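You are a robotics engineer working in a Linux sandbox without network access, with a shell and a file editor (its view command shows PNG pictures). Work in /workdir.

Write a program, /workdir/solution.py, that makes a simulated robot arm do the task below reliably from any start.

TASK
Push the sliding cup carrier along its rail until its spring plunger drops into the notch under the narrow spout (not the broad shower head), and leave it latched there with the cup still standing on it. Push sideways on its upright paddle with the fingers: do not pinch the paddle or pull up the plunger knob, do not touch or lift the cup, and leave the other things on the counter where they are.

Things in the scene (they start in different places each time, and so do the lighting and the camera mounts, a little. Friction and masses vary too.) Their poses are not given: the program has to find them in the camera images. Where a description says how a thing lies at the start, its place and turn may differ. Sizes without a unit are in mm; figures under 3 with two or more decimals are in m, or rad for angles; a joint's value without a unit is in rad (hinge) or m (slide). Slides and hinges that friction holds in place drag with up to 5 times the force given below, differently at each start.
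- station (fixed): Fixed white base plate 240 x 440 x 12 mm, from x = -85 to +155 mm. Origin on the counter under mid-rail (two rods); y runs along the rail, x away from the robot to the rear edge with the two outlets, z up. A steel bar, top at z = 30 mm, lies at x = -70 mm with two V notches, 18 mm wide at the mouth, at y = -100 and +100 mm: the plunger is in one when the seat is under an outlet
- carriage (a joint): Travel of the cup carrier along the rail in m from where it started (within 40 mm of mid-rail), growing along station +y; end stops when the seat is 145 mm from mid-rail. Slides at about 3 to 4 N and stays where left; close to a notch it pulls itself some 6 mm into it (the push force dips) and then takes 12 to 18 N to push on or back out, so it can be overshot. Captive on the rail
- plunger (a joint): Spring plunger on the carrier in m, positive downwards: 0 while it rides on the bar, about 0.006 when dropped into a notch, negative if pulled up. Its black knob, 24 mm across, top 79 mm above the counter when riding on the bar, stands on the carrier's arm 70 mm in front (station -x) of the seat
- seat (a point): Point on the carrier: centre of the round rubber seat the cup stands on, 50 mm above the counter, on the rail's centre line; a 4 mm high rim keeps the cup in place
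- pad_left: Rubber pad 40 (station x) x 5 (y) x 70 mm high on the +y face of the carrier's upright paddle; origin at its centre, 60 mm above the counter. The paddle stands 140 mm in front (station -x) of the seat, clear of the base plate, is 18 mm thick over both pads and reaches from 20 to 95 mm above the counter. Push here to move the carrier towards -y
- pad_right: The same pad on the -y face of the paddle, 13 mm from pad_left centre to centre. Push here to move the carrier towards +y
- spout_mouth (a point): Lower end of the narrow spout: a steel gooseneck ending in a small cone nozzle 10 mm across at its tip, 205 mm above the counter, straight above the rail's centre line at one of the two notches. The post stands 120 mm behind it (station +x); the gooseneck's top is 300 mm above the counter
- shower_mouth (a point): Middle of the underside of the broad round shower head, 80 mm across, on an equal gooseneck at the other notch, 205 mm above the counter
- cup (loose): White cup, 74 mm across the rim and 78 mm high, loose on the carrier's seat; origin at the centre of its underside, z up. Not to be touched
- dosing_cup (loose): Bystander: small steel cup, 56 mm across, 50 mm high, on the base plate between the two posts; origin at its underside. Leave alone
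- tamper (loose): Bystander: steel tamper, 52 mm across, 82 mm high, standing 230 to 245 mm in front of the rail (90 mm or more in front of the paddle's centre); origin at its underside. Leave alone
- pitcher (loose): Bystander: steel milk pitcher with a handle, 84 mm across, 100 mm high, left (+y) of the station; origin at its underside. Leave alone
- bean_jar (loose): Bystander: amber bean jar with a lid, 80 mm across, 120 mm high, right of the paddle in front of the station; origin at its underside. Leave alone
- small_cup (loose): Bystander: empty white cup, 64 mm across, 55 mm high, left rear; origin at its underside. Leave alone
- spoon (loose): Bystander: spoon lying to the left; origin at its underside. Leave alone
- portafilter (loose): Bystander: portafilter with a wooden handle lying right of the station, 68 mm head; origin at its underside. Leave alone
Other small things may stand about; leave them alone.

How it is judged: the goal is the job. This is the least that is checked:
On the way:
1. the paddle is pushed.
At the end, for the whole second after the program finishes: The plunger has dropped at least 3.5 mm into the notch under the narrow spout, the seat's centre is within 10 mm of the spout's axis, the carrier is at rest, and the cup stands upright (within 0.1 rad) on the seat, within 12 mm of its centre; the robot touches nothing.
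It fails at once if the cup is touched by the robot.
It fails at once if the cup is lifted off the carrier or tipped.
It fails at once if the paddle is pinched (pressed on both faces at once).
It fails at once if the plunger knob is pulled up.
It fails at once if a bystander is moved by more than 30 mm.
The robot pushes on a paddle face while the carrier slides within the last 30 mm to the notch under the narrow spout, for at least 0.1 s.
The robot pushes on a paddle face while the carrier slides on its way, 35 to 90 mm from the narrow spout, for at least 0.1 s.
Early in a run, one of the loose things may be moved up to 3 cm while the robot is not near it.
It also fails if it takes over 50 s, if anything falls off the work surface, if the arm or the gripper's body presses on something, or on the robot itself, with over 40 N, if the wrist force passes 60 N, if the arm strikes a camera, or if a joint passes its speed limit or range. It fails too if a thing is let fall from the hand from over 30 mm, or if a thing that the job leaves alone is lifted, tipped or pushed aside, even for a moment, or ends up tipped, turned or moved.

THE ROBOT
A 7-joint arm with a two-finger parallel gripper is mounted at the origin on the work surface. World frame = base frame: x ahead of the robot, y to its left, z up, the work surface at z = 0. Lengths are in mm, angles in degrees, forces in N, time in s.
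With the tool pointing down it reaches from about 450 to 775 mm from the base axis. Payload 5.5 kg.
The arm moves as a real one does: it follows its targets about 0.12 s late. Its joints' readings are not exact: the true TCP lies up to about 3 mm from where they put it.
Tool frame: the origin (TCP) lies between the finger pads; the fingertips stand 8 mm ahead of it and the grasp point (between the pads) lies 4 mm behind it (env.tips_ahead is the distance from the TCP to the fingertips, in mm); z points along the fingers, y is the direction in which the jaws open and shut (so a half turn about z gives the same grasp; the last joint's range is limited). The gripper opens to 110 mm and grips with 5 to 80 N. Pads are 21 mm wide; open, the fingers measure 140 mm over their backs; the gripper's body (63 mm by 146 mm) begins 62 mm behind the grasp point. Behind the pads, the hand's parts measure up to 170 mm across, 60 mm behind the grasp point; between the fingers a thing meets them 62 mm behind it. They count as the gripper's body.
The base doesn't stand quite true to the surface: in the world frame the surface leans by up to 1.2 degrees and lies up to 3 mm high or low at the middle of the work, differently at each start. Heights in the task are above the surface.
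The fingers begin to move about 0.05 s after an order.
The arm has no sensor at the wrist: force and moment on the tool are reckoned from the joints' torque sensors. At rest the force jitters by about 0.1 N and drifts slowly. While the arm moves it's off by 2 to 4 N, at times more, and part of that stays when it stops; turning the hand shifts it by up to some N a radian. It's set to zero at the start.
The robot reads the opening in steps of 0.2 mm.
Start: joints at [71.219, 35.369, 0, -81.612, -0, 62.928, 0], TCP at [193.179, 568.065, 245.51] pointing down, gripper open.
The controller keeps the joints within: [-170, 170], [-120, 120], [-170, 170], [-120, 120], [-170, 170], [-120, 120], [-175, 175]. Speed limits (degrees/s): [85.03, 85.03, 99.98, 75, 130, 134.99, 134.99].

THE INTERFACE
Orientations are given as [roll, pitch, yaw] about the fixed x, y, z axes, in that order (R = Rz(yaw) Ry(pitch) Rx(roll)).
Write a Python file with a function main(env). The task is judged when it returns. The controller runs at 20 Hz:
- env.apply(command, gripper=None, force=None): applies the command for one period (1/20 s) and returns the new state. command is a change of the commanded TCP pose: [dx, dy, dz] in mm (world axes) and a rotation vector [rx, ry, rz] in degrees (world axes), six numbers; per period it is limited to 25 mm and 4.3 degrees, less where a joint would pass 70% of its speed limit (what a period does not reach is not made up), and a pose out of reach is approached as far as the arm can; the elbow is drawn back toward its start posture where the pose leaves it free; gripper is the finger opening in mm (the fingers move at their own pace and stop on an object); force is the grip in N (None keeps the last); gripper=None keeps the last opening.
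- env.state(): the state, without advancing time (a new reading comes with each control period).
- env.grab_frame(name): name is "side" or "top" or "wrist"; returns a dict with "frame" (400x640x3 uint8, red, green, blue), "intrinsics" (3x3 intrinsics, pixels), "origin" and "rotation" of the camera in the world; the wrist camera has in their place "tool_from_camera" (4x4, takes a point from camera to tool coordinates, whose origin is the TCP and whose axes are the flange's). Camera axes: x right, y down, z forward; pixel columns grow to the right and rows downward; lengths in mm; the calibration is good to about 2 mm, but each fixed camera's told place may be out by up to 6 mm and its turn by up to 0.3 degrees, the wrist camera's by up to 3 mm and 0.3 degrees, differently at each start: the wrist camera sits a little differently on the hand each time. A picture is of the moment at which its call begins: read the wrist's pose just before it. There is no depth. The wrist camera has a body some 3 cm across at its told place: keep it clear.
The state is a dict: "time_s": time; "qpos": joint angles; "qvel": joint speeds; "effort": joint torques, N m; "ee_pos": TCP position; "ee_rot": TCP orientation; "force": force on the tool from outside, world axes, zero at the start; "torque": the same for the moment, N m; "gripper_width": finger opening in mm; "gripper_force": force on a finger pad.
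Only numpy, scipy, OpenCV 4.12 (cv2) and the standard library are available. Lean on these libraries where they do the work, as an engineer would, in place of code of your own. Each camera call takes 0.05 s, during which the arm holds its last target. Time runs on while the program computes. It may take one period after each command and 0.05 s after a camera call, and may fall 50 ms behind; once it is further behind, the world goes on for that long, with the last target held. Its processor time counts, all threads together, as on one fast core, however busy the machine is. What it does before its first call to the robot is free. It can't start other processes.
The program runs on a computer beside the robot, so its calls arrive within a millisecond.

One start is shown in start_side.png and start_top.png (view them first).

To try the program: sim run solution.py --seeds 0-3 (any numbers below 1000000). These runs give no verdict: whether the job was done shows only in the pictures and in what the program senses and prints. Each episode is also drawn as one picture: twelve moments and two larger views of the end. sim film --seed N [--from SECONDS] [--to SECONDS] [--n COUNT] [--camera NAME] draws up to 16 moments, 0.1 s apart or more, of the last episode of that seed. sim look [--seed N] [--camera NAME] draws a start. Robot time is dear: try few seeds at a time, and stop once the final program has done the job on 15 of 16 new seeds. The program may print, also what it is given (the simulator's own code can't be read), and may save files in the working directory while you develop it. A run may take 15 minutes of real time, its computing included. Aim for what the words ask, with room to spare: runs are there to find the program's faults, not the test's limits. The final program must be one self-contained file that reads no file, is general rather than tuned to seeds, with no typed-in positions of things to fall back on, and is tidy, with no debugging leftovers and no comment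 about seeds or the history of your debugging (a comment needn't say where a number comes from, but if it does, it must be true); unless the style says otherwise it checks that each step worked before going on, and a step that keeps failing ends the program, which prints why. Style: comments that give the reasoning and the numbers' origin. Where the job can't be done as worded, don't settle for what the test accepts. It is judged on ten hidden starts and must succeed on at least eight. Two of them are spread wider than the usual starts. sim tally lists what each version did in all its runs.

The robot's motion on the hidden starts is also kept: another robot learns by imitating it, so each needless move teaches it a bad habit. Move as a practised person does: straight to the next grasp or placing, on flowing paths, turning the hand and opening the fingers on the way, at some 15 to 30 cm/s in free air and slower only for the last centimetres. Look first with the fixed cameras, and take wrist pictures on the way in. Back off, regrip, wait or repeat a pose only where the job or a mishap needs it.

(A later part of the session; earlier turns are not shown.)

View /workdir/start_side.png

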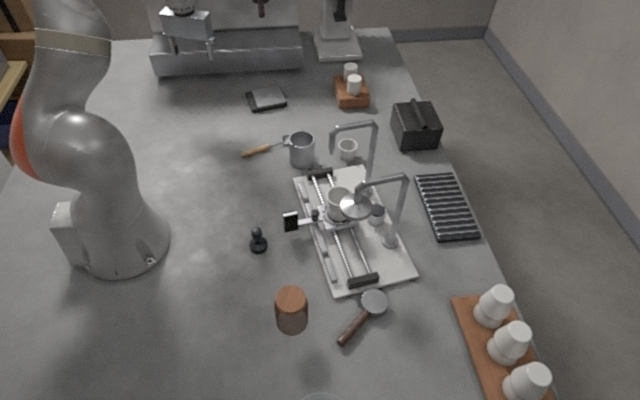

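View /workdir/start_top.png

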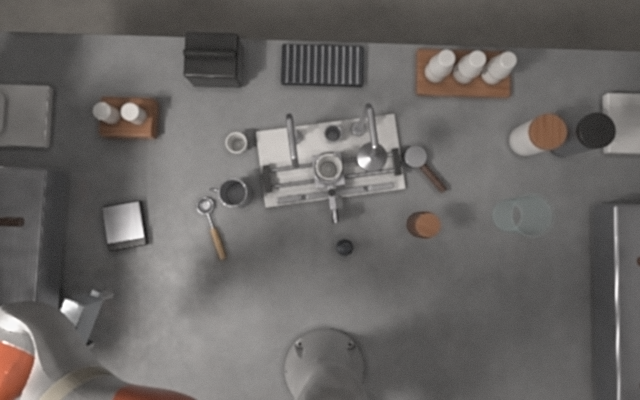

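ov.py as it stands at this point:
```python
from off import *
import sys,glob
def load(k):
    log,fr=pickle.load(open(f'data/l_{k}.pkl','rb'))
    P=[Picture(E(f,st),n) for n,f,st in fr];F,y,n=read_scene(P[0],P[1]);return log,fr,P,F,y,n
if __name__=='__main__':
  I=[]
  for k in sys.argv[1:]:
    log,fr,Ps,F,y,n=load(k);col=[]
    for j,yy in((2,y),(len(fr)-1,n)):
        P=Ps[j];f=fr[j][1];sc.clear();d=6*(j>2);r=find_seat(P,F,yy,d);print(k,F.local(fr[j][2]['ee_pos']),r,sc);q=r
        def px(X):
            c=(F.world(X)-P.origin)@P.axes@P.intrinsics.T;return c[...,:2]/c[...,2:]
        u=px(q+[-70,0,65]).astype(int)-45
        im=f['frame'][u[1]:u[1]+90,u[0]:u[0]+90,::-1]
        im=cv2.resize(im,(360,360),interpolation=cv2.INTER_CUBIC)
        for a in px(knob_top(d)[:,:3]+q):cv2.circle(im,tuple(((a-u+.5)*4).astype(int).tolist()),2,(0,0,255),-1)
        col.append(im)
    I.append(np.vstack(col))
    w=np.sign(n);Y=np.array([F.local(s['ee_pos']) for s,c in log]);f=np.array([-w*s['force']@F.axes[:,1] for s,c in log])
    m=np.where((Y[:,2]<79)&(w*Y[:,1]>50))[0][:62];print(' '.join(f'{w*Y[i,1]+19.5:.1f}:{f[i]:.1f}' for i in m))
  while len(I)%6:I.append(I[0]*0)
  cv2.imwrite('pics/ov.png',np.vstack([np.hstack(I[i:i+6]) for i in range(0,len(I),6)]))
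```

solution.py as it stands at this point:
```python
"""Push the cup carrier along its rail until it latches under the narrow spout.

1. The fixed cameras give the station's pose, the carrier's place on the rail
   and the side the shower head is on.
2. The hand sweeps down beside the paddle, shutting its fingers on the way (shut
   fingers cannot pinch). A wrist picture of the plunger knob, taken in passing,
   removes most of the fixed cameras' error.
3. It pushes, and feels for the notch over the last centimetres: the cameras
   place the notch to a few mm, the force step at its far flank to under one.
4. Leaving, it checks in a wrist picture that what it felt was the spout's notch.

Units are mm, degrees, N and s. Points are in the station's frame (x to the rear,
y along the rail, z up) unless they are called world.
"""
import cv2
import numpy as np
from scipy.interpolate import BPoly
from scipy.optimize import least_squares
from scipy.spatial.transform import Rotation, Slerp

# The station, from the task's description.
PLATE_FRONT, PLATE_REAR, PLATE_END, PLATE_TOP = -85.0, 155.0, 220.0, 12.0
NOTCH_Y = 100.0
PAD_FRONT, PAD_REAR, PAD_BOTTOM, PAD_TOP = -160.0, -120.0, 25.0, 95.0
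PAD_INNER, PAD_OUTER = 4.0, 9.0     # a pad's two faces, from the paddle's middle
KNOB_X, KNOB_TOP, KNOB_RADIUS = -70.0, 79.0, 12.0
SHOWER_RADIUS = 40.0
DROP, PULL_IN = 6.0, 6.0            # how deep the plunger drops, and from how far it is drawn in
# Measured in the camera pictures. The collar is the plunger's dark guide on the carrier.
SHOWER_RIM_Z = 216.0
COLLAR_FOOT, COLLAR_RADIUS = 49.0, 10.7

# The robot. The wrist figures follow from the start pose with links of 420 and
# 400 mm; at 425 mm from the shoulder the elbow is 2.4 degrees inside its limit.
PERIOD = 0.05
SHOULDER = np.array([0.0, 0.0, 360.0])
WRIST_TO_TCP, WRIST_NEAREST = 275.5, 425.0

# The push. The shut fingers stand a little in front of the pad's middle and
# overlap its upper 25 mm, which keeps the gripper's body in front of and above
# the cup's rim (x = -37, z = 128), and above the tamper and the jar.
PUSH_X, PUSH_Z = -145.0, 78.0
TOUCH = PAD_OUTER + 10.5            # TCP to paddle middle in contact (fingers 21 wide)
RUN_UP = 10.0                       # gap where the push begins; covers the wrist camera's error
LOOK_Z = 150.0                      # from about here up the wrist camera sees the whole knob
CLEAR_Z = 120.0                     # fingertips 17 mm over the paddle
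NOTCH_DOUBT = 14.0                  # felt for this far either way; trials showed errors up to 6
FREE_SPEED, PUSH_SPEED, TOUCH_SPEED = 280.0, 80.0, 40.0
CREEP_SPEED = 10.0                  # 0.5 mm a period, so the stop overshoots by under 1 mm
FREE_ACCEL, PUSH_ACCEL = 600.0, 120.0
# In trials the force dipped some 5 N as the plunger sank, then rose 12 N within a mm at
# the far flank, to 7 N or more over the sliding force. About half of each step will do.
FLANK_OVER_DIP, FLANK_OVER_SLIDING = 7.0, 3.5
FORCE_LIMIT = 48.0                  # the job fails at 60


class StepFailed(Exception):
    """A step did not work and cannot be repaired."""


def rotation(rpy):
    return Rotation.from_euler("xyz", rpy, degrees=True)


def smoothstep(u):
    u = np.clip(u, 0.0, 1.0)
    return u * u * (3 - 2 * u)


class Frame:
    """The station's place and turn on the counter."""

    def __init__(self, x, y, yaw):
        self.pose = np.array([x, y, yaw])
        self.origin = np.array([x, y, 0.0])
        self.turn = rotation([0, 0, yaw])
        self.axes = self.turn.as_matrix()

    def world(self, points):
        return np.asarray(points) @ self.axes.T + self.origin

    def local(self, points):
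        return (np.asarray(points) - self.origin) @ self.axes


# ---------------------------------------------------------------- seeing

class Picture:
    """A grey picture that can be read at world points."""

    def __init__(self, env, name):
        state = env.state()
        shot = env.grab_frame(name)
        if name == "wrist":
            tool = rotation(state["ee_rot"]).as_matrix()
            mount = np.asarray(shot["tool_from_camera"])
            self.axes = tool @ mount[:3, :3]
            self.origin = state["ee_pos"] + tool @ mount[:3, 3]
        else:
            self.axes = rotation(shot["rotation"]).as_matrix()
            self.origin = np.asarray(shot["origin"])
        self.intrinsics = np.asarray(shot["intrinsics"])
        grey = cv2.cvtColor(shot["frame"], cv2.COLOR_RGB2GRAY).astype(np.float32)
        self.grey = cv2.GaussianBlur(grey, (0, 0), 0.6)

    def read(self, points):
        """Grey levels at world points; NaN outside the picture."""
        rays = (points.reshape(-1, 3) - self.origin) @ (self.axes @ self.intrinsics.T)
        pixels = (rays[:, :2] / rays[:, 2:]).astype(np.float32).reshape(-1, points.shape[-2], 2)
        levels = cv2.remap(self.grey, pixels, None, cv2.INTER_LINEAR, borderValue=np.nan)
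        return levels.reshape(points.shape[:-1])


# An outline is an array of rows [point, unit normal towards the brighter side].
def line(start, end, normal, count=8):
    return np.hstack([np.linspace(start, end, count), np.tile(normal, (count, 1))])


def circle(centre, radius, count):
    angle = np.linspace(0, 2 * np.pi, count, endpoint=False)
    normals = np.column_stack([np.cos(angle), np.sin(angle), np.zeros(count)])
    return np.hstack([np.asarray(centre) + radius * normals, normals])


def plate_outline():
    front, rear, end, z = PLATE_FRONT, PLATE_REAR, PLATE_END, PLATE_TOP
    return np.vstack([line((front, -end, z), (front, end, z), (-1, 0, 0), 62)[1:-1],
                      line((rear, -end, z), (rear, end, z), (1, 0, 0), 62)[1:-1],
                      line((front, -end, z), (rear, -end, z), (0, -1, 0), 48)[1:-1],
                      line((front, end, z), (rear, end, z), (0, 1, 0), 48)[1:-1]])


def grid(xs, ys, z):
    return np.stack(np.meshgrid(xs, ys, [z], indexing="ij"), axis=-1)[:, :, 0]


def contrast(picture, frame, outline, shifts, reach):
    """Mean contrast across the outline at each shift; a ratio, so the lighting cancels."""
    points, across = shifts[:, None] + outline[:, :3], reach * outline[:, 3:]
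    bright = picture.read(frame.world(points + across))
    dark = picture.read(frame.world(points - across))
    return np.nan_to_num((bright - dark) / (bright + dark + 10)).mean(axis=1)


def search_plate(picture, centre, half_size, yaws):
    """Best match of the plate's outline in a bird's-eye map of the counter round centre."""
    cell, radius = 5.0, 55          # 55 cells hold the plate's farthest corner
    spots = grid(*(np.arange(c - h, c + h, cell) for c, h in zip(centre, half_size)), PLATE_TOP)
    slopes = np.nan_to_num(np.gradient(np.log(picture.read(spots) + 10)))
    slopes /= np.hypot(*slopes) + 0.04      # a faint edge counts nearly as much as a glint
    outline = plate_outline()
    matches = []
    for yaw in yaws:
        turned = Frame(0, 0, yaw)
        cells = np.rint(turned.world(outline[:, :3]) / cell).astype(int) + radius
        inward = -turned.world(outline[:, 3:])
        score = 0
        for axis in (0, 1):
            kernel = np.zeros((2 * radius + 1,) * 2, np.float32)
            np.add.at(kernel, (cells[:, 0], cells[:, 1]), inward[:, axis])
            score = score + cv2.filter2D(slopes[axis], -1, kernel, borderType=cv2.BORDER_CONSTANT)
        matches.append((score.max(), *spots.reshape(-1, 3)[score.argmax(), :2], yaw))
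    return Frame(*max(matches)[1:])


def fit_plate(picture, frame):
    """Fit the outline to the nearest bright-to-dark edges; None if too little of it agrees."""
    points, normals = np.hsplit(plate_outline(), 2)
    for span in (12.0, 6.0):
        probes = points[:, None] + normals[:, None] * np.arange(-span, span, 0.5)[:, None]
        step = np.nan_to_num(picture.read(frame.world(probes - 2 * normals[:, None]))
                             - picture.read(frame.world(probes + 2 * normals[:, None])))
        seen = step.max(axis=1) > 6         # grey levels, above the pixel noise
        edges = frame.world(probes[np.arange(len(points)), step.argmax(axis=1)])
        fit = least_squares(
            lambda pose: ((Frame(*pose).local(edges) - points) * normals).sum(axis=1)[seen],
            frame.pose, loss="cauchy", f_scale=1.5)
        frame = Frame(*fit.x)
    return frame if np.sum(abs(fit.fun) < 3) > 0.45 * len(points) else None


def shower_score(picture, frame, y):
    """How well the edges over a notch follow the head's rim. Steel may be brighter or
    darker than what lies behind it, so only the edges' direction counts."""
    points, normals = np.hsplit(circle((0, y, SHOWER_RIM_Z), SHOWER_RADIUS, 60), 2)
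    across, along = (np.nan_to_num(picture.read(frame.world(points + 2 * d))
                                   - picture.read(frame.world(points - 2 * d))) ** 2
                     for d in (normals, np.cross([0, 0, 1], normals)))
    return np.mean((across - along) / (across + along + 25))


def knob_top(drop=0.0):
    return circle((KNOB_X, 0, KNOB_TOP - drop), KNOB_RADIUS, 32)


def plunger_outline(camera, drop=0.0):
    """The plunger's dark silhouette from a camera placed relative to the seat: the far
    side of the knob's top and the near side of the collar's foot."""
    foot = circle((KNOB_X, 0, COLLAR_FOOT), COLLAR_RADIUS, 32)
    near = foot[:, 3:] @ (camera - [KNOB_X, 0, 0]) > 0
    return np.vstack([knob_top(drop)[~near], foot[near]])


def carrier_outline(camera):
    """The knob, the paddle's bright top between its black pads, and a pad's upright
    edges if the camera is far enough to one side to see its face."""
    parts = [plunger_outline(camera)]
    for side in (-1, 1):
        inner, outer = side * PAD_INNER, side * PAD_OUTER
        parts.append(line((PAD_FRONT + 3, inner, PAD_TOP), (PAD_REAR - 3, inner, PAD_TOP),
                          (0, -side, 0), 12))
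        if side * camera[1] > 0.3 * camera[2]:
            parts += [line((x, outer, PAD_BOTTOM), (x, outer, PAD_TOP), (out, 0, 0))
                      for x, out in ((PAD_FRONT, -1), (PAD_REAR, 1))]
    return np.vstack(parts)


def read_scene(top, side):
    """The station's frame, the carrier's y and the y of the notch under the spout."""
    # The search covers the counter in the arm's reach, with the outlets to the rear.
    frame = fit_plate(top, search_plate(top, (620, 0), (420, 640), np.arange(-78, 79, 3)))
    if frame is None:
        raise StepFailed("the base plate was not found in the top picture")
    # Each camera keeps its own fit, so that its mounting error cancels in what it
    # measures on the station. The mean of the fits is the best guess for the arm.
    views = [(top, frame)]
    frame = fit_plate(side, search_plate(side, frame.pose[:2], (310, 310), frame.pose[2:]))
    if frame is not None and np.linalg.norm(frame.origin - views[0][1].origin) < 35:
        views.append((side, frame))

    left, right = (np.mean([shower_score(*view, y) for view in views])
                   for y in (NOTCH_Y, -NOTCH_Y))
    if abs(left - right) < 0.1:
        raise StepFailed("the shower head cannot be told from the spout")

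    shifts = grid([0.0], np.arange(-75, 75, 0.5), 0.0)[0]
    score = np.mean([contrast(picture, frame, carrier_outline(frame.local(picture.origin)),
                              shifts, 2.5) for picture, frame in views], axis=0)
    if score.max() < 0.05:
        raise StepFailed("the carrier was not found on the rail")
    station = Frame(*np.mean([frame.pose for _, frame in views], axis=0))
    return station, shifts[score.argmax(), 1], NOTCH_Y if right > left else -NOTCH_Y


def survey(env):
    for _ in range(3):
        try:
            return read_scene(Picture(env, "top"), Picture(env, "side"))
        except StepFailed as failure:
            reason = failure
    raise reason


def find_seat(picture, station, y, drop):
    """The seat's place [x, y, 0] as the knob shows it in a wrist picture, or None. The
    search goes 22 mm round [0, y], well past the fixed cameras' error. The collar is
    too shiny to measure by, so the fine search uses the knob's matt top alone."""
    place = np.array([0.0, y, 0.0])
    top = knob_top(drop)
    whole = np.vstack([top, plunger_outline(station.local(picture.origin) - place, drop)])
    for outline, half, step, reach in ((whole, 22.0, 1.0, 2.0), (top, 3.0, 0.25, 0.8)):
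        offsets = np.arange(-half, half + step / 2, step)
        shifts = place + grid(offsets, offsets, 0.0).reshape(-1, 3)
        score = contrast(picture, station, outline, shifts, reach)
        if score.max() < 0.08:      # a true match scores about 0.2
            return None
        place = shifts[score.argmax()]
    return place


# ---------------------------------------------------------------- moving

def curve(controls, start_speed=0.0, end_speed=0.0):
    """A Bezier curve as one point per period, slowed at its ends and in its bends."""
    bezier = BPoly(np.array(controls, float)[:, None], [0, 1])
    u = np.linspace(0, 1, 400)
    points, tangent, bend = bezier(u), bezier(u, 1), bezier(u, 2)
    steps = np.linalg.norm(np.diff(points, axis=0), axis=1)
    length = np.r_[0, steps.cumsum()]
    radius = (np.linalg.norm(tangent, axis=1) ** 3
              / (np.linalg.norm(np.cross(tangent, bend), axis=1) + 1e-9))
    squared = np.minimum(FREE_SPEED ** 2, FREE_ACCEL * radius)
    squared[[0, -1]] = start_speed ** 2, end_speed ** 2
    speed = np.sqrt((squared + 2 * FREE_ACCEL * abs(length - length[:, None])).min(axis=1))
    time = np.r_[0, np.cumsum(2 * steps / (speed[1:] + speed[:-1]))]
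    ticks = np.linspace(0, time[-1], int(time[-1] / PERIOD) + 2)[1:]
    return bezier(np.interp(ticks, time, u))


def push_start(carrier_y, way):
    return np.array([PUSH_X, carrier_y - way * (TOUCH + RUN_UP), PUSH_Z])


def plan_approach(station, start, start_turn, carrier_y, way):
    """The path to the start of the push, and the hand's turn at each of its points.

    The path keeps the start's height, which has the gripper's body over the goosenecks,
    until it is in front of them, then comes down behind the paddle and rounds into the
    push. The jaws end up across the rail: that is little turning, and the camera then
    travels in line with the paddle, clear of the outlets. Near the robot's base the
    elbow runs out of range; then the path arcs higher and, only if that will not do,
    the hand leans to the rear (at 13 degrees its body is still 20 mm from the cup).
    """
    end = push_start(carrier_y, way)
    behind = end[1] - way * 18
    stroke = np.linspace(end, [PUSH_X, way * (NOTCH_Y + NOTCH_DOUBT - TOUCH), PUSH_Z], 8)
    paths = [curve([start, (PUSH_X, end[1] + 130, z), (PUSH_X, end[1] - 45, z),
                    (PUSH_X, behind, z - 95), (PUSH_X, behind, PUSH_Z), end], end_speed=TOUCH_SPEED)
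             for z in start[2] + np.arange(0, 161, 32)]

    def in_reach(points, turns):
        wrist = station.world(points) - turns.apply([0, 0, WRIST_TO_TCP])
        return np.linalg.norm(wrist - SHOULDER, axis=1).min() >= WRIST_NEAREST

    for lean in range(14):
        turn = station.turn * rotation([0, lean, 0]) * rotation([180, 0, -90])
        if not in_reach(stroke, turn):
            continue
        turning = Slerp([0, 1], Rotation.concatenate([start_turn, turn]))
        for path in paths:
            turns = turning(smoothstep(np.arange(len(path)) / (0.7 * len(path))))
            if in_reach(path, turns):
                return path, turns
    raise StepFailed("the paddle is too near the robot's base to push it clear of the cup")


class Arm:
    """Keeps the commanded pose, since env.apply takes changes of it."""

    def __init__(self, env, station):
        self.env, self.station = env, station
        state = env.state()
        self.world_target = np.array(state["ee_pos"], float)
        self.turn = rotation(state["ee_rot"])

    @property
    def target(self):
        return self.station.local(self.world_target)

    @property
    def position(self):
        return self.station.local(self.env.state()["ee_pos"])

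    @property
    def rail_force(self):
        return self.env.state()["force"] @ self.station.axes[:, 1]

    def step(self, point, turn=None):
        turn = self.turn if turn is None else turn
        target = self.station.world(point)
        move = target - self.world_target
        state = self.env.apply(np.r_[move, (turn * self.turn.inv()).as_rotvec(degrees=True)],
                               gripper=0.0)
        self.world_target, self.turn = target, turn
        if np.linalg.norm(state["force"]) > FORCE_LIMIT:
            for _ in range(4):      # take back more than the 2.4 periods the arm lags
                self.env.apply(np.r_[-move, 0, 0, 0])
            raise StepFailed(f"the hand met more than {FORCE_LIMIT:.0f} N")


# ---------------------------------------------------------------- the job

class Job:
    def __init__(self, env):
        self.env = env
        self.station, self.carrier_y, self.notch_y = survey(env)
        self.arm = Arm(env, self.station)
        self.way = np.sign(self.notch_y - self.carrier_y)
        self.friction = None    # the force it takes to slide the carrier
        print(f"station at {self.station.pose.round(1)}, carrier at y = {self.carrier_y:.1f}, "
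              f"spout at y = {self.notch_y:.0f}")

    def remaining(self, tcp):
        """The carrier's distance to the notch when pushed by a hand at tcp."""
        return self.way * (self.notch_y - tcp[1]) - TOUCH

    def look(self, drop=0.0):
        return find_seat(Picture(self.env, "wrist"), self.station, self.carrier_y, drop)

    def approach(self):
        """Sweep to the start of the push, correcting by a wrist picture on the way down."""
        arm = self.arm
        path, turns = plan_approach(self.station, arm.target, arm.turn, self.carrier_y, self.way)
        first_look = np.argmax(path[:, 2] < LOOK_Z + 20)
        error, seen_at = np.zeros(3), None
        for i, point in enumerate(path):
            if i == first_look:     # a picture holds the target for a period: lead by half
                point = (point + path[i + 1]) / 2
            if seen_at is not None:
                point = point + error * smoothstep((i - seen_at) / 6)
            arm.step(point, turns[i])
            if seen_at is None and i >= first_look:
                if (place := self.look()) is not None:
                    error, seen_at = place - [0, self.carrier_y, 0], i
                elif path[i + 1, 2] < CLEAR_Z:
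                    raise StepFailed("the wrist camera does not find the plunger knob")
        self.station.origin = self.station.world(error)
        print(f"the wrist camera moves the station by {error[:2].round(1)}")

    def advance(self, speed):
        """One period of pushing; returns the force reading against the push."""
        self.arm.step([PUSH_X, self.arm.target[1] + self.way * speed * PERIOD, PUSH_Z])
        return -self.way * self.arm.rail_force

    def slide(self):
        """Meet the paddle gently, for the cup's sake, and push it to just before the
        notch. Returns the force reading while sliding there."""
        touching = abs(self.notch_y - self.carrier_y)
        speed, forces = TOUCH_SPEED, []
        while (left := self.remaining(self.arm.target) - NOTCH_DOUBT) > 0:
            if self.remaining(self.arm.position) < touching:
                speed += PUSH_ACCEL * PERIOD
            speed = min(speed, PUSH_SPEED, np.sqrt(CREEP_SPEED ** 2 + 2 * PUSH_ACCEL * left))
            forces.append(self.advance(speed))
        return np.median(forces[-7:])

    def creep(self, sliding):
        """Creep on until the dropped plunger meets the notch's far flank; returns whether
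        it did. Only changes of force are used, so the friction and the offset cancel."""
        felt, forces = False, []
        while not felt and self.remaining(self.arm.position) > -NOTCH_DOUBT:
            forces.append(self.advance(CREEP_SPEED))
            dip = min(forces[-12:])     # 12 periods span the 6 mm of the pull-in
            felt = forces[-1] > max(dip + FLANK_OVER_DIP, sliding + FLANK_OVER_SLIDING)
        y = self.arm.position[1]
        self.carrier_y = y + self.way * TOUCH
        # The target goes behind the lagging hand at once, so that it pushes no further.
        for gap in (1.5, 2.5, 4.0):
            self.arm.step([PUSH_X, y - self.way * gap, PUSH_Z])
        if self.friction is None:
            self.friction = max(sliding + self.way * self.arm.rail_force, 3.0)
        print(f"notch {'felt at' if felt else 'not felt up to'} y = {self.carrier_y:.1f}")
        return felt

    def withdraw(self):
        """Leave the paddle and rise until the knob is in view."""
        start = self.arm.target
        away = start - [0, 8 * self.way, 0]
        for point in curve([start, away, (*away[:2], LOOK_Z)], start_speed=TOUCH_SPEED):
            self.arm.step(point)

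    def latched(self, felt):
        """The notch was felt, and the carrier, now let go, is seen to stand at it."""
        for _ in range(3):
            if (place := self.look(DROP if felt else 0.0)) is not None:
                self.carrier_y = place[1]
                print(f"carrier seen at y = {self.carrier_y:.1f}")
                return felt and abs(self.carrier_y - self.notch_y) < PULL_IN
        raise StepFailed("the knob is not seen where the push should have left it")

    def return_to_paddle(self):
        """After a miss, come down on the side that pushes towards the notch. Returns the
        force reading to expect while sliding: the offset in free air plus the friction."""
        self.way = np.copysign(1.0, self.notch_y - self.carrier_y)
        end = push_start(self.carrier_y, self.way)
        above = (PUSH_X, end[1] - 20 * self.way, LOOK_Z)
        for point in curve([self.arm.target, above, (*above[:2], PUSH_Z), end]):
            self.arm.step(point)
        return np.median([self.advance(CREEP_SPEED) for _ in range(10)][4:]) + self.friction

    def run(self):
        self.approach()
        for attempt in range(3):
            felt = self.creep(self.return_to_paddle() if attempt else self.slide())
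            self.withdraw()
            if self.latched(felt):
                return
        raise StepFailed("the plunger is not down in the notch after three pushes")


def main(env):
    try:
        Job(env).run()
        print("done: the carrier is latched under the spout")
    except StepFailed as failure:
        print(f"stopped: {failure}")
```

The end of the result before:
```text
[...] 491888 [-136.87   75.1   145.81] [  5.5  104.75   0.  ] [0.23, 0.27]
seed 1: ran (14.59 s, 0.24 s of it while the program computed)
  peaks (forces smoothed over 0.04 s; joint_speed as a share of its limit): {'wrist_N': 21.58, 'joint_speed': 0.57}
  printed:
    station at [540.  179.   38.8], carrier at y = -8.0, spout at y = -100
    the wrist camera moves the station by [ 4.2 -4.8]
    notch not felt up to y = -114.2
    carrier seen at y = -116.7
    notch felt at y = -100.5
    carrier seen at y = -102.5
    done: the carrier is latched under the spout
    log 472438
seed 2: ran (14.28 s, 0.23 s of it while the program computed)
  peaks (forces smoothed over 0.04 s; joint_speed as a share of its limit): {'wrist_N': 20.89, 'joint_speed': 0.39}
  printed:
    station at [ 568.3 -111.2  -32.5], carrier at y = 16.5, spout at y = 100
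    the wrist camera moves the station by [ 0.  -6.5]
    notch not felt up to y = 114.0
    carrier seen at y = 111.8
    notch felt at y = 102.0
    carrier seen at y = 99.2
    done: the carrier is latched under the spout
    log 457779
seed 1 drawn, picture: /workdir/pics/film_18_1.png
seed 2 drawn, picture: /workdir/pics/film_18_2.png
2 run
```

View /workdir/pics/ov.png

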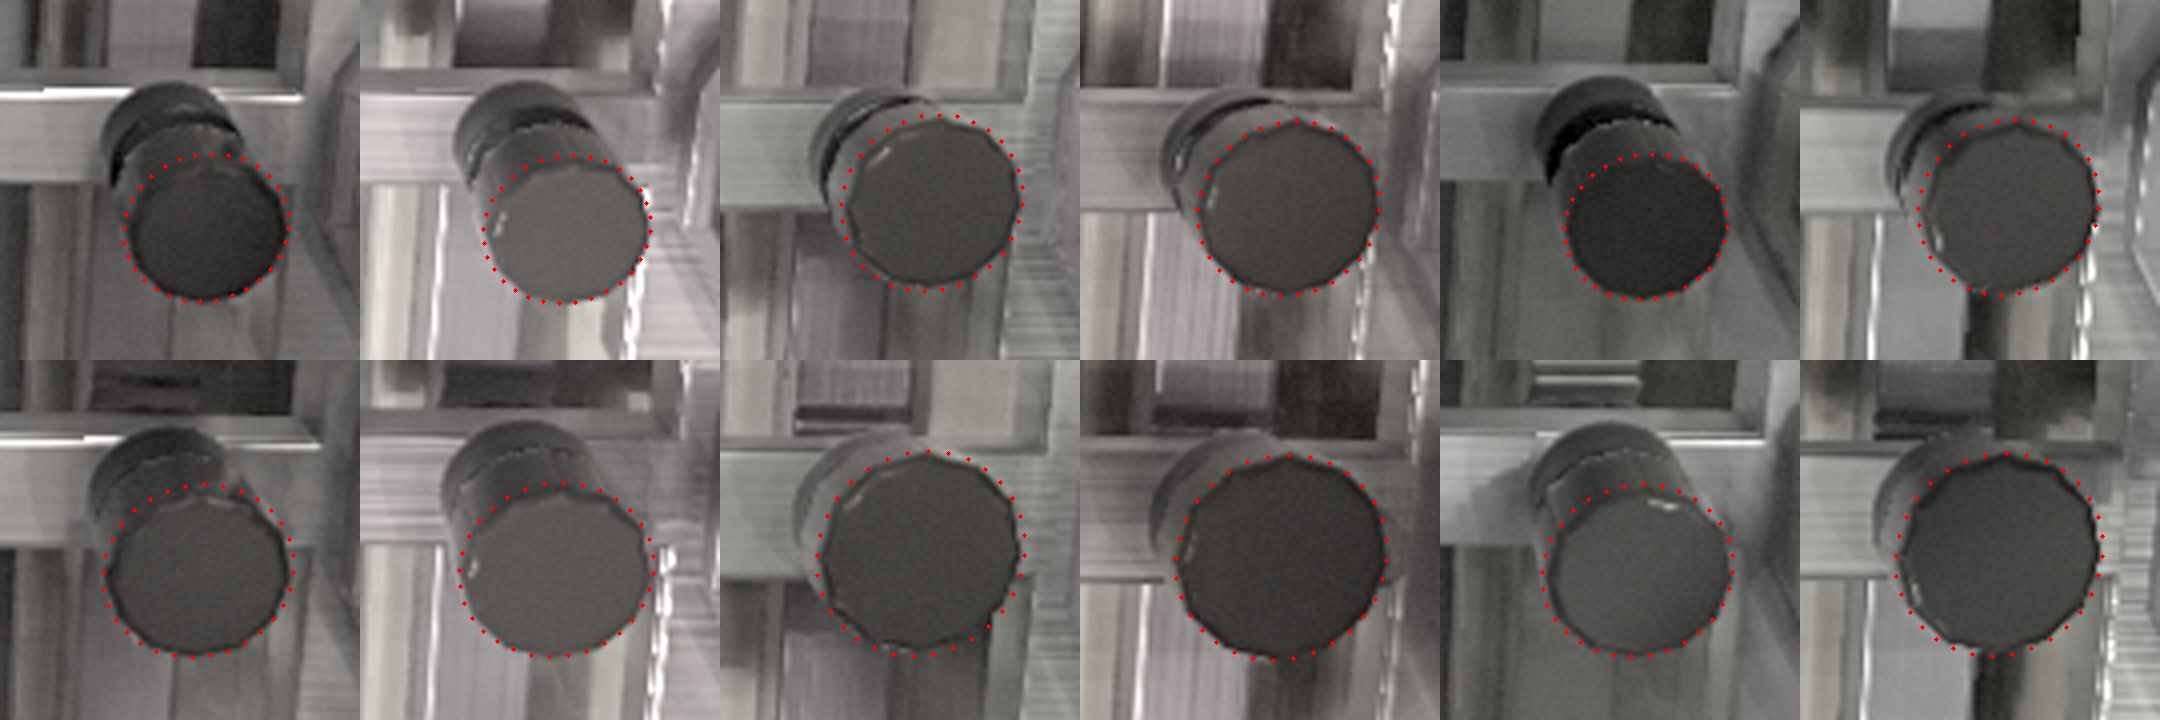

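```bash
cd /workdir; sed -i 's/(0.7 \* len(path))/(0.8 * len(path))/' solution.py; cat > spd.py <<'E'
from solution import *
import itertools
o=[]
for az,r,d,s,w in itertools.product((-28,0,28),(545,660),(-30,0,30),(-45,45),(-1,1)):
    F=Frame(r*np.cos(np.radians(az)),r*np.sin(np.radians(az)),az+d)
    try:p,t=plan_approach(F,F.local([193.2,568,245.5]),rotation([180,0,-108.8]),s,w)
    except StepFailed:print('fail',az,r,d,s,w);continue
    W=F.world(p)-t.apply([0,0,275.5])-SHOULDER;q1=np.arctan2(W[:,1],W[:,0]);q4=np.arccos(((W**2).sum(1)-336400)/336000);q7=q1-np.unwrap(t.as_euler('xyz')[:,2])
    o.append([abs(np.diff(q)).max()*57.3*20/l for q,l in((q1,85),(q4,75),(q7,135))]+[abs(q7-q7[0]).max()*57.3])
print(np.percentile(o,[50,90,100],axis=0).round(2))
E
python3 spd.py; python3 clr.py | head -7
```

```text
fail -28 545 0 -45 1
fail -28 545 30 -45 -1
fail -28 545 30 -45 1
fail -28 545 30 45 1
[[  0.42   0.42   0.35  89.65]
 [  0.53   0.48   0.59 129.6 ]
 [  0.57   0.51   0.68 134.27]]
cup shower neck pad wrist lean lean0 rate T left u v
[[ 22.9   4.   16.6  15.5 425.    0.  245.5   0.    2.1  11.  405.5 125.  -26.  545.2 -28.8  -1. ]
 [ 28.3  22.1  36.1  16.4 425.7   0.  245.5   0.1   2.4  11.  413.3 127.3 -24.2 552.4 -26.4  -1. ]
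 [ 38.5  35.8  62.   18.  436.3   0.  245.5   0.6   3.2  12.  431.8 177.1   2.2 600.6   0.5   1. ]
 [ 38.5  56.8  62.1  19.5 492.    7.  330.9   2.1   4.1  12.  457.  303.5  24.4 653.5  25.2   1. ]
 [ 38.5  60.9  62.1  19.6 516.7  12.  356.1   2.5   4.5  13.  479.6 308.3  25.9 659.2  28.8   1. ]]
[[ 22.9   4.   17.8  15.9 425.6  12.  356.1   0.3   4.4  11.  474.2 129.9 -25.8 553.9  10.4   1. ]
```

```bash
cd /workdir; python3 - <<'E'
s=open('solution.py').read()
i=s.index("    paths = [curve");j=s.index("\n    def in_reach")
s=s[:i]+'''    midway = (start + [PUSH_X, end[1] + 130, start[2]]) / 2
    outward = (midway - station.local([0, 0, 0])) * [1, 1, 0]
    outward /= np.linalg.norm(outward)
    paths = []
    for rise in range(0, 121, 20):
        z = start[2] + rise
        paths.append(curve([start, midway + rise * (3 * outward + [0, 0, 1]),
                            (PUSH_X, end[1] + 100, z), (PUSH_X, end[1] - 45, z),
                            (PUSH_X, behind, z - 95), (PUSH_X, behind, PUSH_Z), end],
                           end_speed=TOUCH_SPEED))
'''+s[j:]
s=s.replace('''then the path arcs higher and, only if that will not do,
    the hand leans to the rear (at 13 degrees its body is still 20 mm from the cup).''','''then the path arcs wider and higher and, only if that will
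    not do, the hand leans to the rear (at 13 degrees its body is still 20 mm from the cup).''')
open('solution.py','w').write(s)
E
python3 spd.py; python3 clr.py
```

```text
[[  0.43   0.38   0.35  90.64]
 [  0.49   0.47   0.58 131.26]
 [  0.52   0.51   0.68 134.29]]
cup shower neck pad wrist lean lean0 rate T left u v
[[ 22.9   7.9  17.3  16.1 425.    0.  245.5   0.    2.1  11.  405.4 132.3 -26.  545.2 -28.8  -1. ]
 [ 28.3  22.1  36.1  17.4 426.1   0.  245.5   0.1   2.4  11.  411.8 148.2 -24.2 552.4 -26.4  -1. ]
 [ 38.5  35.8  62.   18.  440.5   0.  245.5   0.6   3.2  12.  431.8 177.2   2.2 600.6   0.5   1. ]
 [ 38.5  57.2  62.1  19.4 492.3   7.  274.3   2.    3.9  12.  455.8 302.   24.4 653.5  25.2   1. ]
 [ 38.5  61.   62.1  19.4 516.8  12.  325.1   2.5   4.2  12.  479.  306.4  25.9 659.2  28.8   1. ]]
[[ 24.8   7.9  25.8  18.1 433.2  10.  274.3   0.7   4.   11.  461.1 153.5 -16.4 553.5  24.2   1. ]
 [ 27.1  12.9  23.6  19.3 431.4   8.  245.5   2.    2.8  12.  445.7 174.9  24.4 552.4  15.1   1. ]
 [ 28.3  14.9  36.1  17.8 431.7   7.  245.5   1.1   2.1  12.  447.6 295.1  21.6 558.5 -16.1  -1. ]
 [ 28.3  14.9  36.1  19.4 429.7   7.  245.5   0.5   3.1  12.  462.3 178.3   5.2 548.3  -9.3   1. ]
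 [ 28.3  15.   36.1  17.7 430.1   7.  245.5   0.4   2.7  12.  454.1 301.8   5.6 555.7 -15.   -1. ]]
```

```bash
cd /workdir; sim run solution.py --seeds 100-107
cat > ends.py <<'E'
import cv2,glob,sys,numpy as np
I=[]
for s in range(int(sys.argv[1]),int(sys.argv[1])+8):
    im=cv2.imread(sorted(glob.glob(f'pics/film_*_{s}.png'))[-1])[675:]
    I.append(np.hstack([cv2.resize(im[115:340,330:555],None,fx=2,fy=2,interpolation=cv2.INTER_CUBIC),cv2.resize(im[60:360,740:1080],None,fx=1.5,fy=1.5,interpolation=cv2.INTER_CUBIC)]))
cv2.imwrite('pics/ends.png',np.vstack([np.hstack(I[i:i+2]) for i in range(0,8,2)]))
E
python3 ends.py 100
```

View /workdir/pics/ends.png

```text
seed 100: ran (9.3 s, 0.25 s of it while the program computed)
  peaks (forces smoothed over 0.04 s; joint_speed as a share of its limit): {'wrist_N': 13.27, 'joint_speed': 0.36}
  printed:
    station at [655.7  27.2  -6.5], carrier at y = 7.5, spout at y = 100
    the wrist camera moves the station by [8.5 5.5]
    notch felt at y = 103.6
    carrier seen at y = 100.6
    done: the carrier is latched under the spout
seed 101: ran (8.74 s, 0.24 s of it while the program computed)
  peaks (forces smoothed over 0.04 s; joint_speed as a share of its limit): {'wrist_N': 11.76, 'joint_speed': 0.38}
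  printed:
    station at [645.6  89.7  10.8], carrier at y = 35.0, spout at y = 100
    the wrist camera moves the station by [4.5 1.2]
    notch felt at y = 103.7
    carrier seen at y = 101.4
    done: the carrier is latched under the spout
seed 102: ran (8.92 s, 0.28 s of it while the program computed)
  peaks (forces smoothed over 0.04 s; joint_speed as a share of its limit): {'wrist_N': 13.53, 'joint_speed': 0.35}
  printed:
    station at [592.6  88.   -4.5], carrier at y = -4.5, spout at y = -100
    the wrist camera moves the station by [-0.2  7.5]
    notch felt at y = -104.3
    carrier seen at y = -101.5
    done: the carrier is latched under the spout
seed 103: ran (8.35 s, 0.25 s of it while the program computed)
  peaks (forces smoothed over 0.04 s; joint_speed as a share of its limit): {'wrist_N': 16.02, 'joint_speed': 0.36}
  printed:
    station at [596.5  77.1  -1.3], carrier at y = -33.0, spout at y = -100
    the wrist camera moves the station by [ 7.5 -9. ]
    notch felt at y = -100.7
    carrier seen at y = -102.0
    done: the carrier is latched under the spout
seed 104: ran (9.0 s, 0.3 s of it while the program computed)
  peaks (forces smoothed over 0.04 s; joint_speed as a share of its limit): {'wrist_N': 12.88, 'joint_speed': 0.38}
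  printed:
    station at [614.5 -14.5  -3.7], carrier at y = 20.0, spout at y = 100
    the wrist camera moves the station by [11.5 -1.5]
    notch felt at y = 101.7
    carrier seen at y = 100.0
    done: the carrier is latched under the spout
seed 105: ran (8.35 s, 0.35 s of it while the program computed)
  peaks (forces smoothed over 0.04 s; joint_speed as a share of its limit): {'wrist_N': 13.54, 'joint_speed': 0.34}
  printed:
    station at [612.6 129.6  -5.7], carrier at y = -24.5, spout at y = -100
    the wrist camera moves the station by [ 3.8 -2.8]
    notch felt at y = -100.3
    carrier seen at y = -101.8
    done: the carrier is latched under the spout
seed 106: ran (9.29 s, 0.19 s of it while the program computed)
  peaks (forces smoothed over 0.04 s; joint_speed as a share of its limit): {'wrist_N': 16.12, 'joint_speed': 0.44}
  printed:
    station at [565.   41.8   5.9], carrier at y = -31.0, spout at y = 100
    the wrist camera moves the station by [2.5 4.5]
    notch felt at y = 99.3
    carrier seen at y = 98.6
    done: the carrier is latched under the spout
seed 107: ran (9.6 s, 0.4 s of it while the program computed)
  peaks (forces smoothed over 0.04 s; joint_speed as a share of its limit): {'wrist_N': 13.34, 'joint_speed': 0.42}
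  printed:
    station at [563.8  84.2   2.2], carrier at y = -33.5, spout at y = 100
    the wrist camera moves the station by [6.8 4. ]
    notch felt at y = 101.5
    carrier seen at y = 101.0
    done: the carrier is latched under the spout
seed 100 drawn, picture: /workdir/pics/film_26_100.png
seed 101 drawn, picture: /workdir/pics/film_26_101.png
seed 102 drawn, picture: /workdir/pics/film_26_102.png
seed 103 drawn, picture: /workdir/pics/film_26_103.png
seed 104 drawn, picture: /workdir/pics/film_26_104.png
seed 105 drawn, picture: /workdir/pics/film_26_105.png
seed 106 drawn, picture: /workdir/pics/film_26_106.png
seed 107 drawn, picture: /workdir/pics/film_26_107.png
8 run
```

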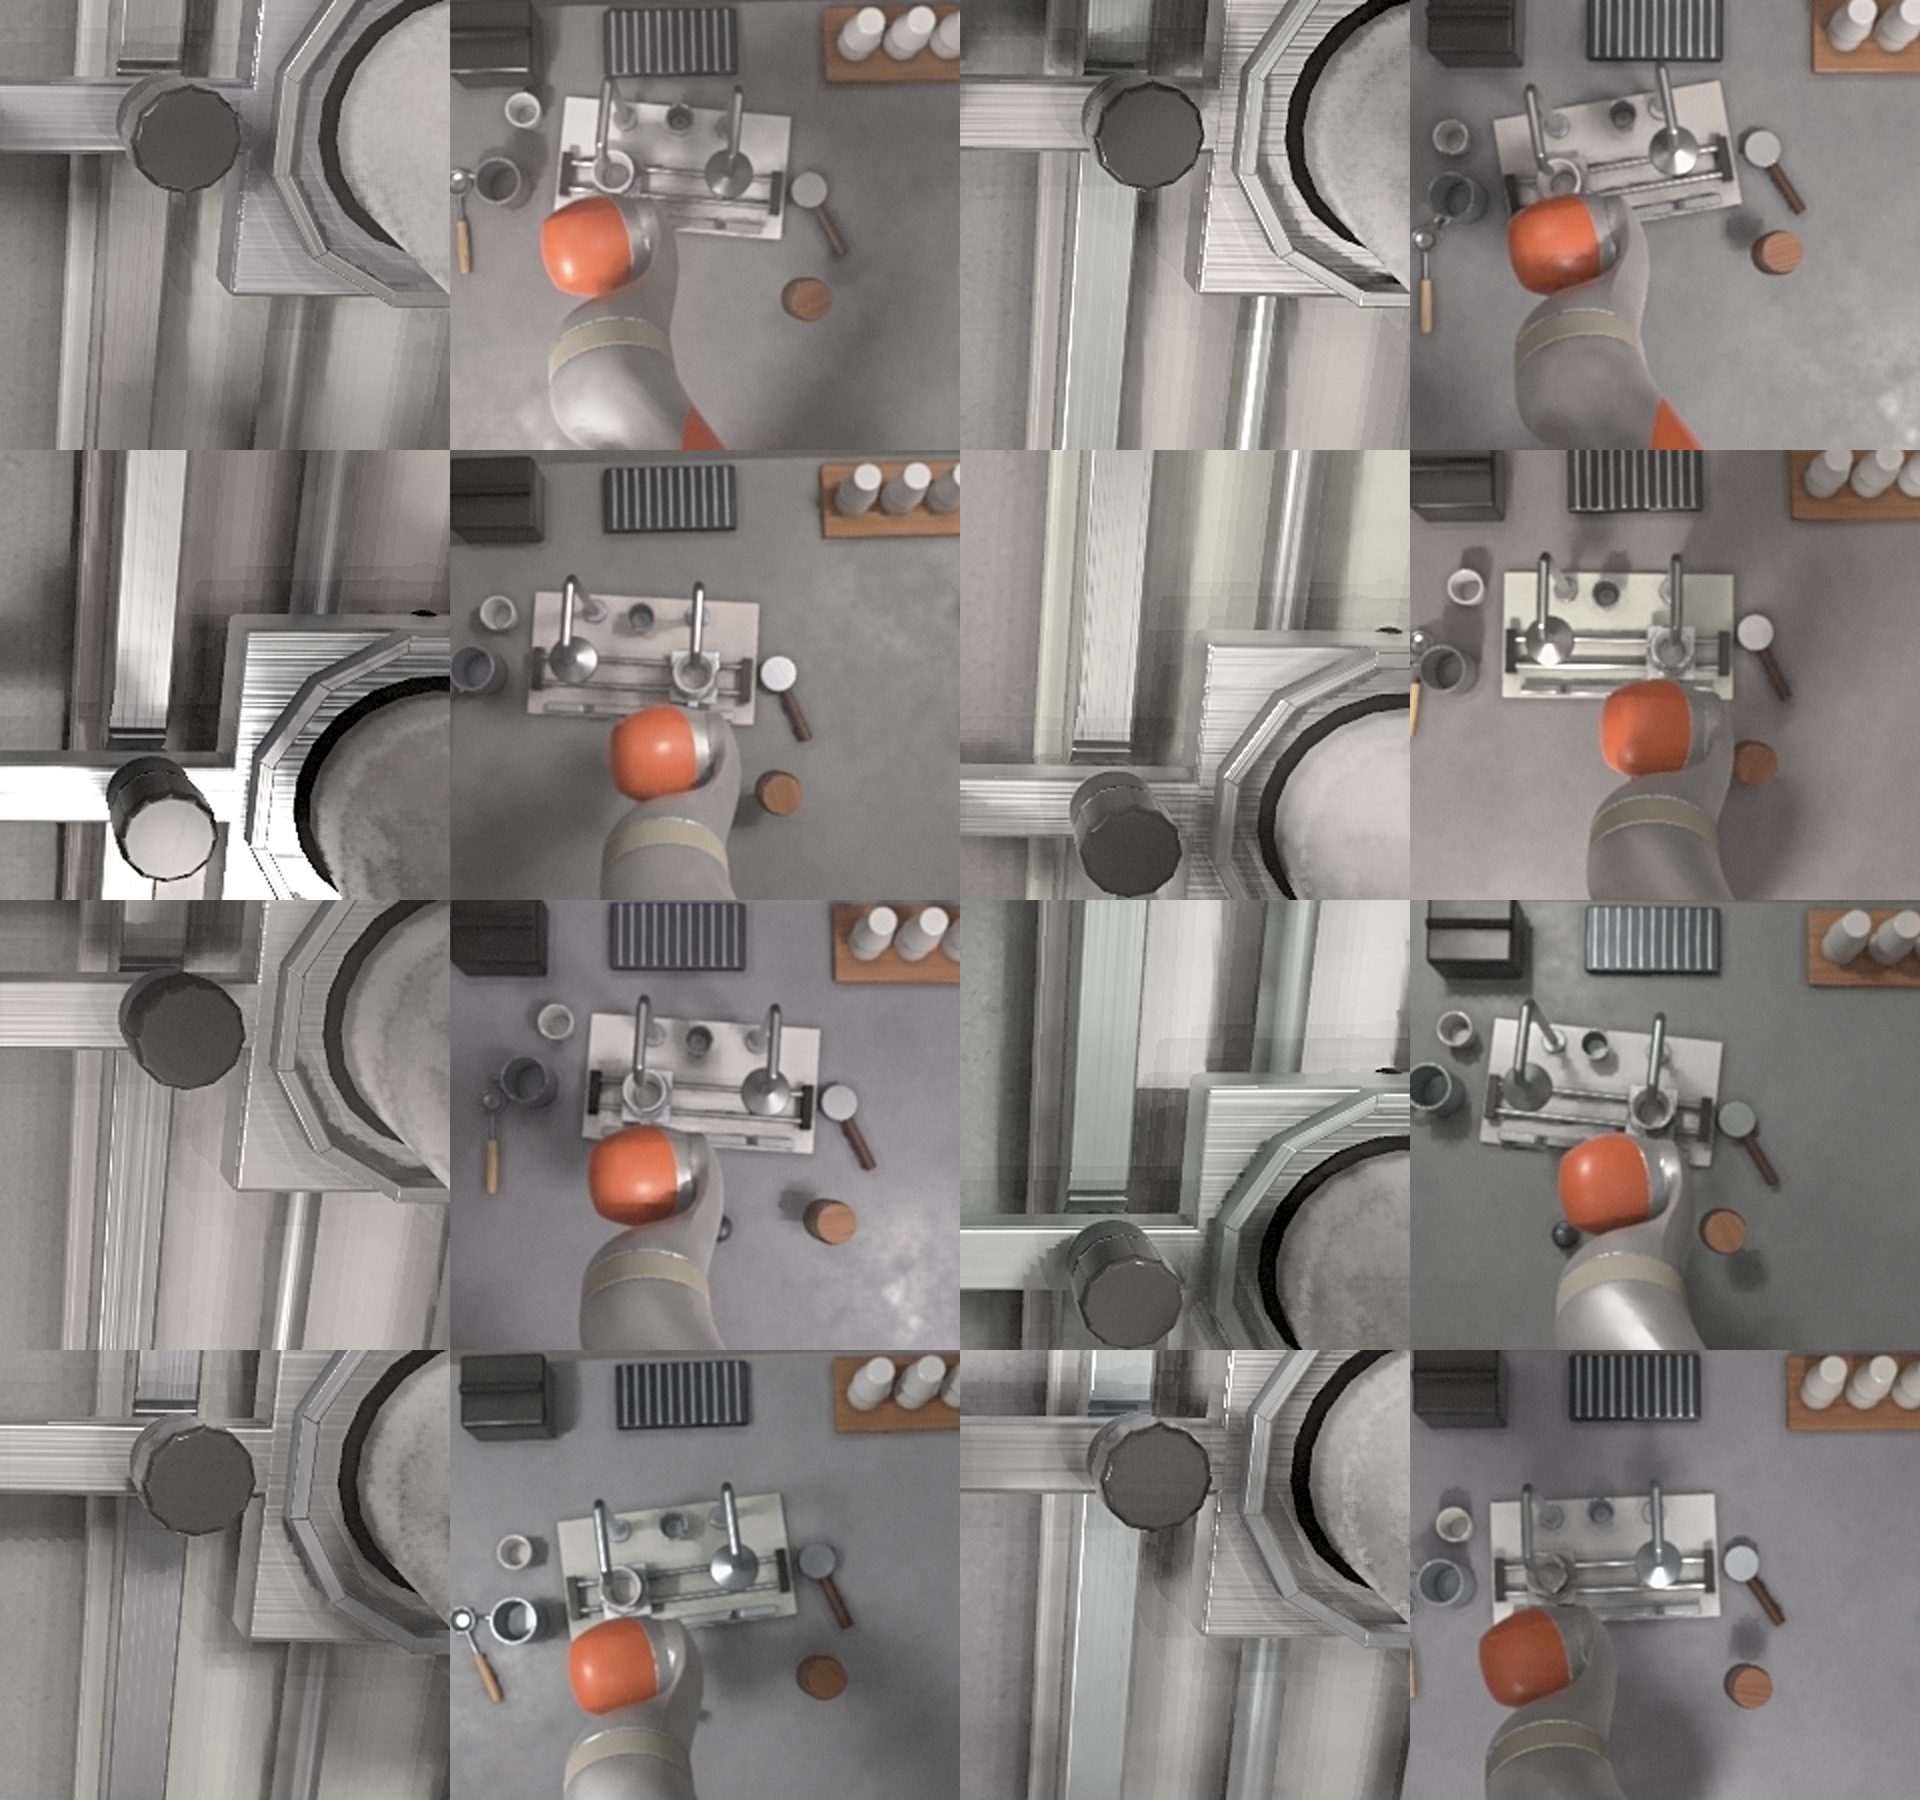

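```bash
cd /workdir; cat solution.py wrap.txt > logged.py; k=$(sim run logged.py --seeds 102 | awk '/ log /{print $2}'); echo $k; python3 ov.py $k; python3 - <<E
from ov import *
log,fr,P,F,y,n=load($k)
cv2.imwrite('pics/g.png',np.hstack([np.vstack([f[1]['frame'][...,::-1] for f in (fr[2],fr[-1])]),cv2.resize(cv2.imread('pics/ov.png')[:,:360],(400,800))]))
p=np.array([s['ee_pos'] for s,c in log]);t=np.array([s['time_s'] for s,c in log]);print(len(fr),(np.linalg.norm(np.diff(p,axis=0),axis=1)/np.diff(t)).round())
E
```

View /workdir/pics/g.png

```text
459836
459836 [-154.63   54.85  186.19] [-0.25  3.    0.  ] [0.22, 0.24]
459836 [-145.07  -65.3   145.79] [ -0.25 -94.     0.  ] [0.19, 0.22]
71.3:5.8 73.4:5.8 75.1:6.0 76.5:6.1 77.6:5.4 78.3:5.8 79.0:5.6 79.5:5.6 80.0:5.8 80.5:6.1 81.0:6.0 81.5:6.4 82.0:6.5 82.5:6.9 83.0:6.3 83.5:6.4 84.0:6.2 84.5:5.8 85.1:5.0 85.6:4.0 86.1:5.1 86.6:4.9 87.1:5.4 87.6:4.3 88.1:5.4 88.6:4.8 89.1:3.2 89.6:2.5 90.2:1.4 90.7:1.3 91.3:1.1 91.8:1.1 92.3:1.2 92.8:1.3 93.3:1.3 93.8:1.0 94.3:1.2 94.8:1.1 95.3:0.6 95.8:-0.1 96.3:1.4 96.6:9.1 96.8:13.7 97.0:15.2 96.4:2.1 95.6:-0.6 94.4:-0.5 93.0:-0.6
4 [ 10.  22.  42.  70. 100. 130. 160. 190. 220. 247. 265. 274. 277. 278.
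 279. 279. 279. 279. 279. 279. 279. 279. 279. 279. 279. 279. 279. 279.
 279. 279. 279. 279. 279. 279. 279. 278. 278. 278. 269. 254. 236. 225.
 216. 127. 161. 213. 236. 230. 210. 184. 155. 125.  93.  69.  51.  42.
  41.  40.  40.  40.  40.  35.  40.  46.  52.  57.  63.  69.  74.  78.
  79.  80.  80.  80.  80.  80.  79.  77.  72.  66.  61.  54.  48.  41.
  35.  28.  21.  16.  12.  11.  10.  10.  10.  10.  10.  10.  10.  10.
  10.  10.  10.  11.  10.  10.  10.  11.  10.  10.  11.  11.  11.  11.
  11.  10.  10.  10.  10.  10.  10.  10.  10.  10.  10.   6.   4.   3.
  11.  17.  25.  29.  38.  57.  83. 110. 138. 163. 175. 169. 150. 126.
  99.  72.]
```

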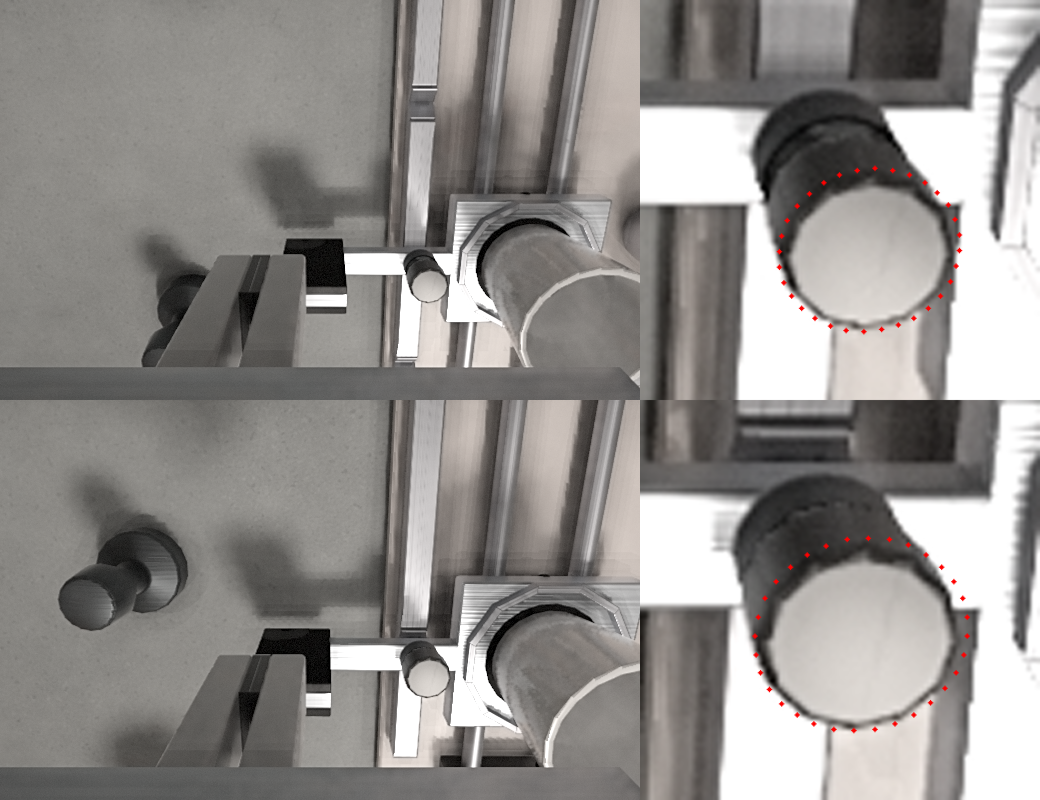

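```bash
cd /workdir; cp solution.py old.py; python3 - <<'E'
s=open('solution.py').read()
i=s.index("def plunger_outline");j=s.index("    for side in (-1, 1):")
s=s[:i]+'''def carrier_outline(camera, drop=0.0):
    """The carrier's dark edges from a camera placed relative to the seat: the far side of
    the knob's top, the near side of the collar's foot, the pads along the paddle's bright
    top, and a pad's upright edges if the camera is far enough aside to see its face."""
    foot = circle((KNOB_X, 0, COLLAR_FOOT), COLLAR_RADIUS, 32)
    near = foot[:, 3:] @ (camera - [KNOB_X, 0, 0]) > 0
    parts = [knob_top(drop)[~near], foot[near]]
'''+s[j:]
s=s.replace("plunger_outline(station","carrier_outline(station")
s=s.replace('''The collar is
    too shiny to measure by, so the fine search uses the knob's matt top alone."""''','''The rough
    search includes the paddle, in case the knob glares; the fine one uses the rim of
    the knob's top alone, which the fingers do not hide."""''')
open('solution.py','w').write(s)
E
cat > gl.py <<'E'
from ov import *
import old;old.contrast=c
for fn in glob.glob('data/l_*.pkl'):
    log,fr,Ps,F,y,n=load(fn[7:-4])
    for j,yy,d in((2,y,0),(-1,n,6)):
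        P=Ps[j];q=old.find_seat(P,F,yy,d)
        def T(f):
            sc.clear();r=f(P,F,yy,d);return None if r is None else np.linalg.norm(r-q).round(1),list(sc)
        a=T(find_seat)
        X=circle((-70,0,79-d),10.7,24)[:,:3]+q;u=(F.world(X)-P.origin)@P.axes@P.intrinsics.T
        im=fr[j][1]['frame'].copy();cv2.fillPoly(im,[(u[:,:2]/u[:,2:]*16).astype('i4')],(150,150,150),cv2.LINE_AA,4)
        P=Picture(E({**fr[j][1],'frame':im},fr[j][2]),'wrist')
        print(n,'new',a,'| glare old',T(old.find_seat),'new',T(find_seat))
E
python3 gl.py
```

```text
-100.0 new (0.0, [0.38, 0.25]) | glare old (None, [0.13, 0.07]) new (None, [0.17, -0.02])
-100.0 new (0.0, [0.17, 0.16]) | glare old (None, [0.09, 0.05]) new (None, [0.08])
-100.0 new (0.0, [0.22, 0.17]) | glare old (None, [0.1, 0.06]) new (None, [0.13, 0.02])
-100.0 new (0.0, [0.23, 0.15]) | glare old (None, [0.06]) new (None, [0.13, 0.07])
100.0 new (0.0, [0.31, 0.26]) | glare old (None, [0.11, 0.08]) new (0.0, [0.15, 0.08])
100.0 new (0.0, [0.34, 0.31]) | glare old (None, [0.14, 0.08]) new (0.0, [0.15, 0.14])
-100.0 new (0.0, [0.31, 0.19]) | glare old (None, [0.14, 0.08]) new (0.2, [0.24, 0.09])
-100.0 new (0.0, [0.22, 0.19]) | glare old (None, [0.12, 0.06]) new (None, [0.15, 0.08])
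100.0 new (0.0, [0.3, 0.15]) | glare old (None, [0.11, 0.06]) new (None, [0.17, 0.03])
100.0 new (0.0, [0.25, 0.18]) | glare old (None, [0.09, 0.07]) new (None, [0.15, 0.04])
-100.0 new (0.0, [0.28, 0.24]) | glare old (0.8, [0.2, 0.17]) new (0.8, [0.27, 0.17])
-100.0 new (0.0, [0.23, 0.22]) | glare old (0.4, [0.18, 0.16]) new (0.4, [0.23, 0.16])
-100.0 new (0.0, [0.31, 0.23]) | glare old (22.2, [0.12, 0.08]) new (None, [0.14, -0.02])
-100.0 new (0.0, [0.22, 0.17]) | glare old (21.6, [0.13, 0.11]) new (21.6, [0.11, 0.11])
100.0 new (0.0, [0.3, 0.17]) | glare old (None, [0.08]) new (None, [0.16, 0.05])
100.0 new (0.0, [0.28, 0.2]) | glare old (None, [0.07]) new (None, [0.13, 0.07])
100.0 new (0.0, [0.33, 0.22]) | glare old (21.8, [0.14, 0.11]) new (0.0, [0.21, 0.1])
100.0 new (0.0, [0.33, 0.27]) | glare old (22.4, [0.12, 0.09]) new (0.2, [0.16, 0.13])
```

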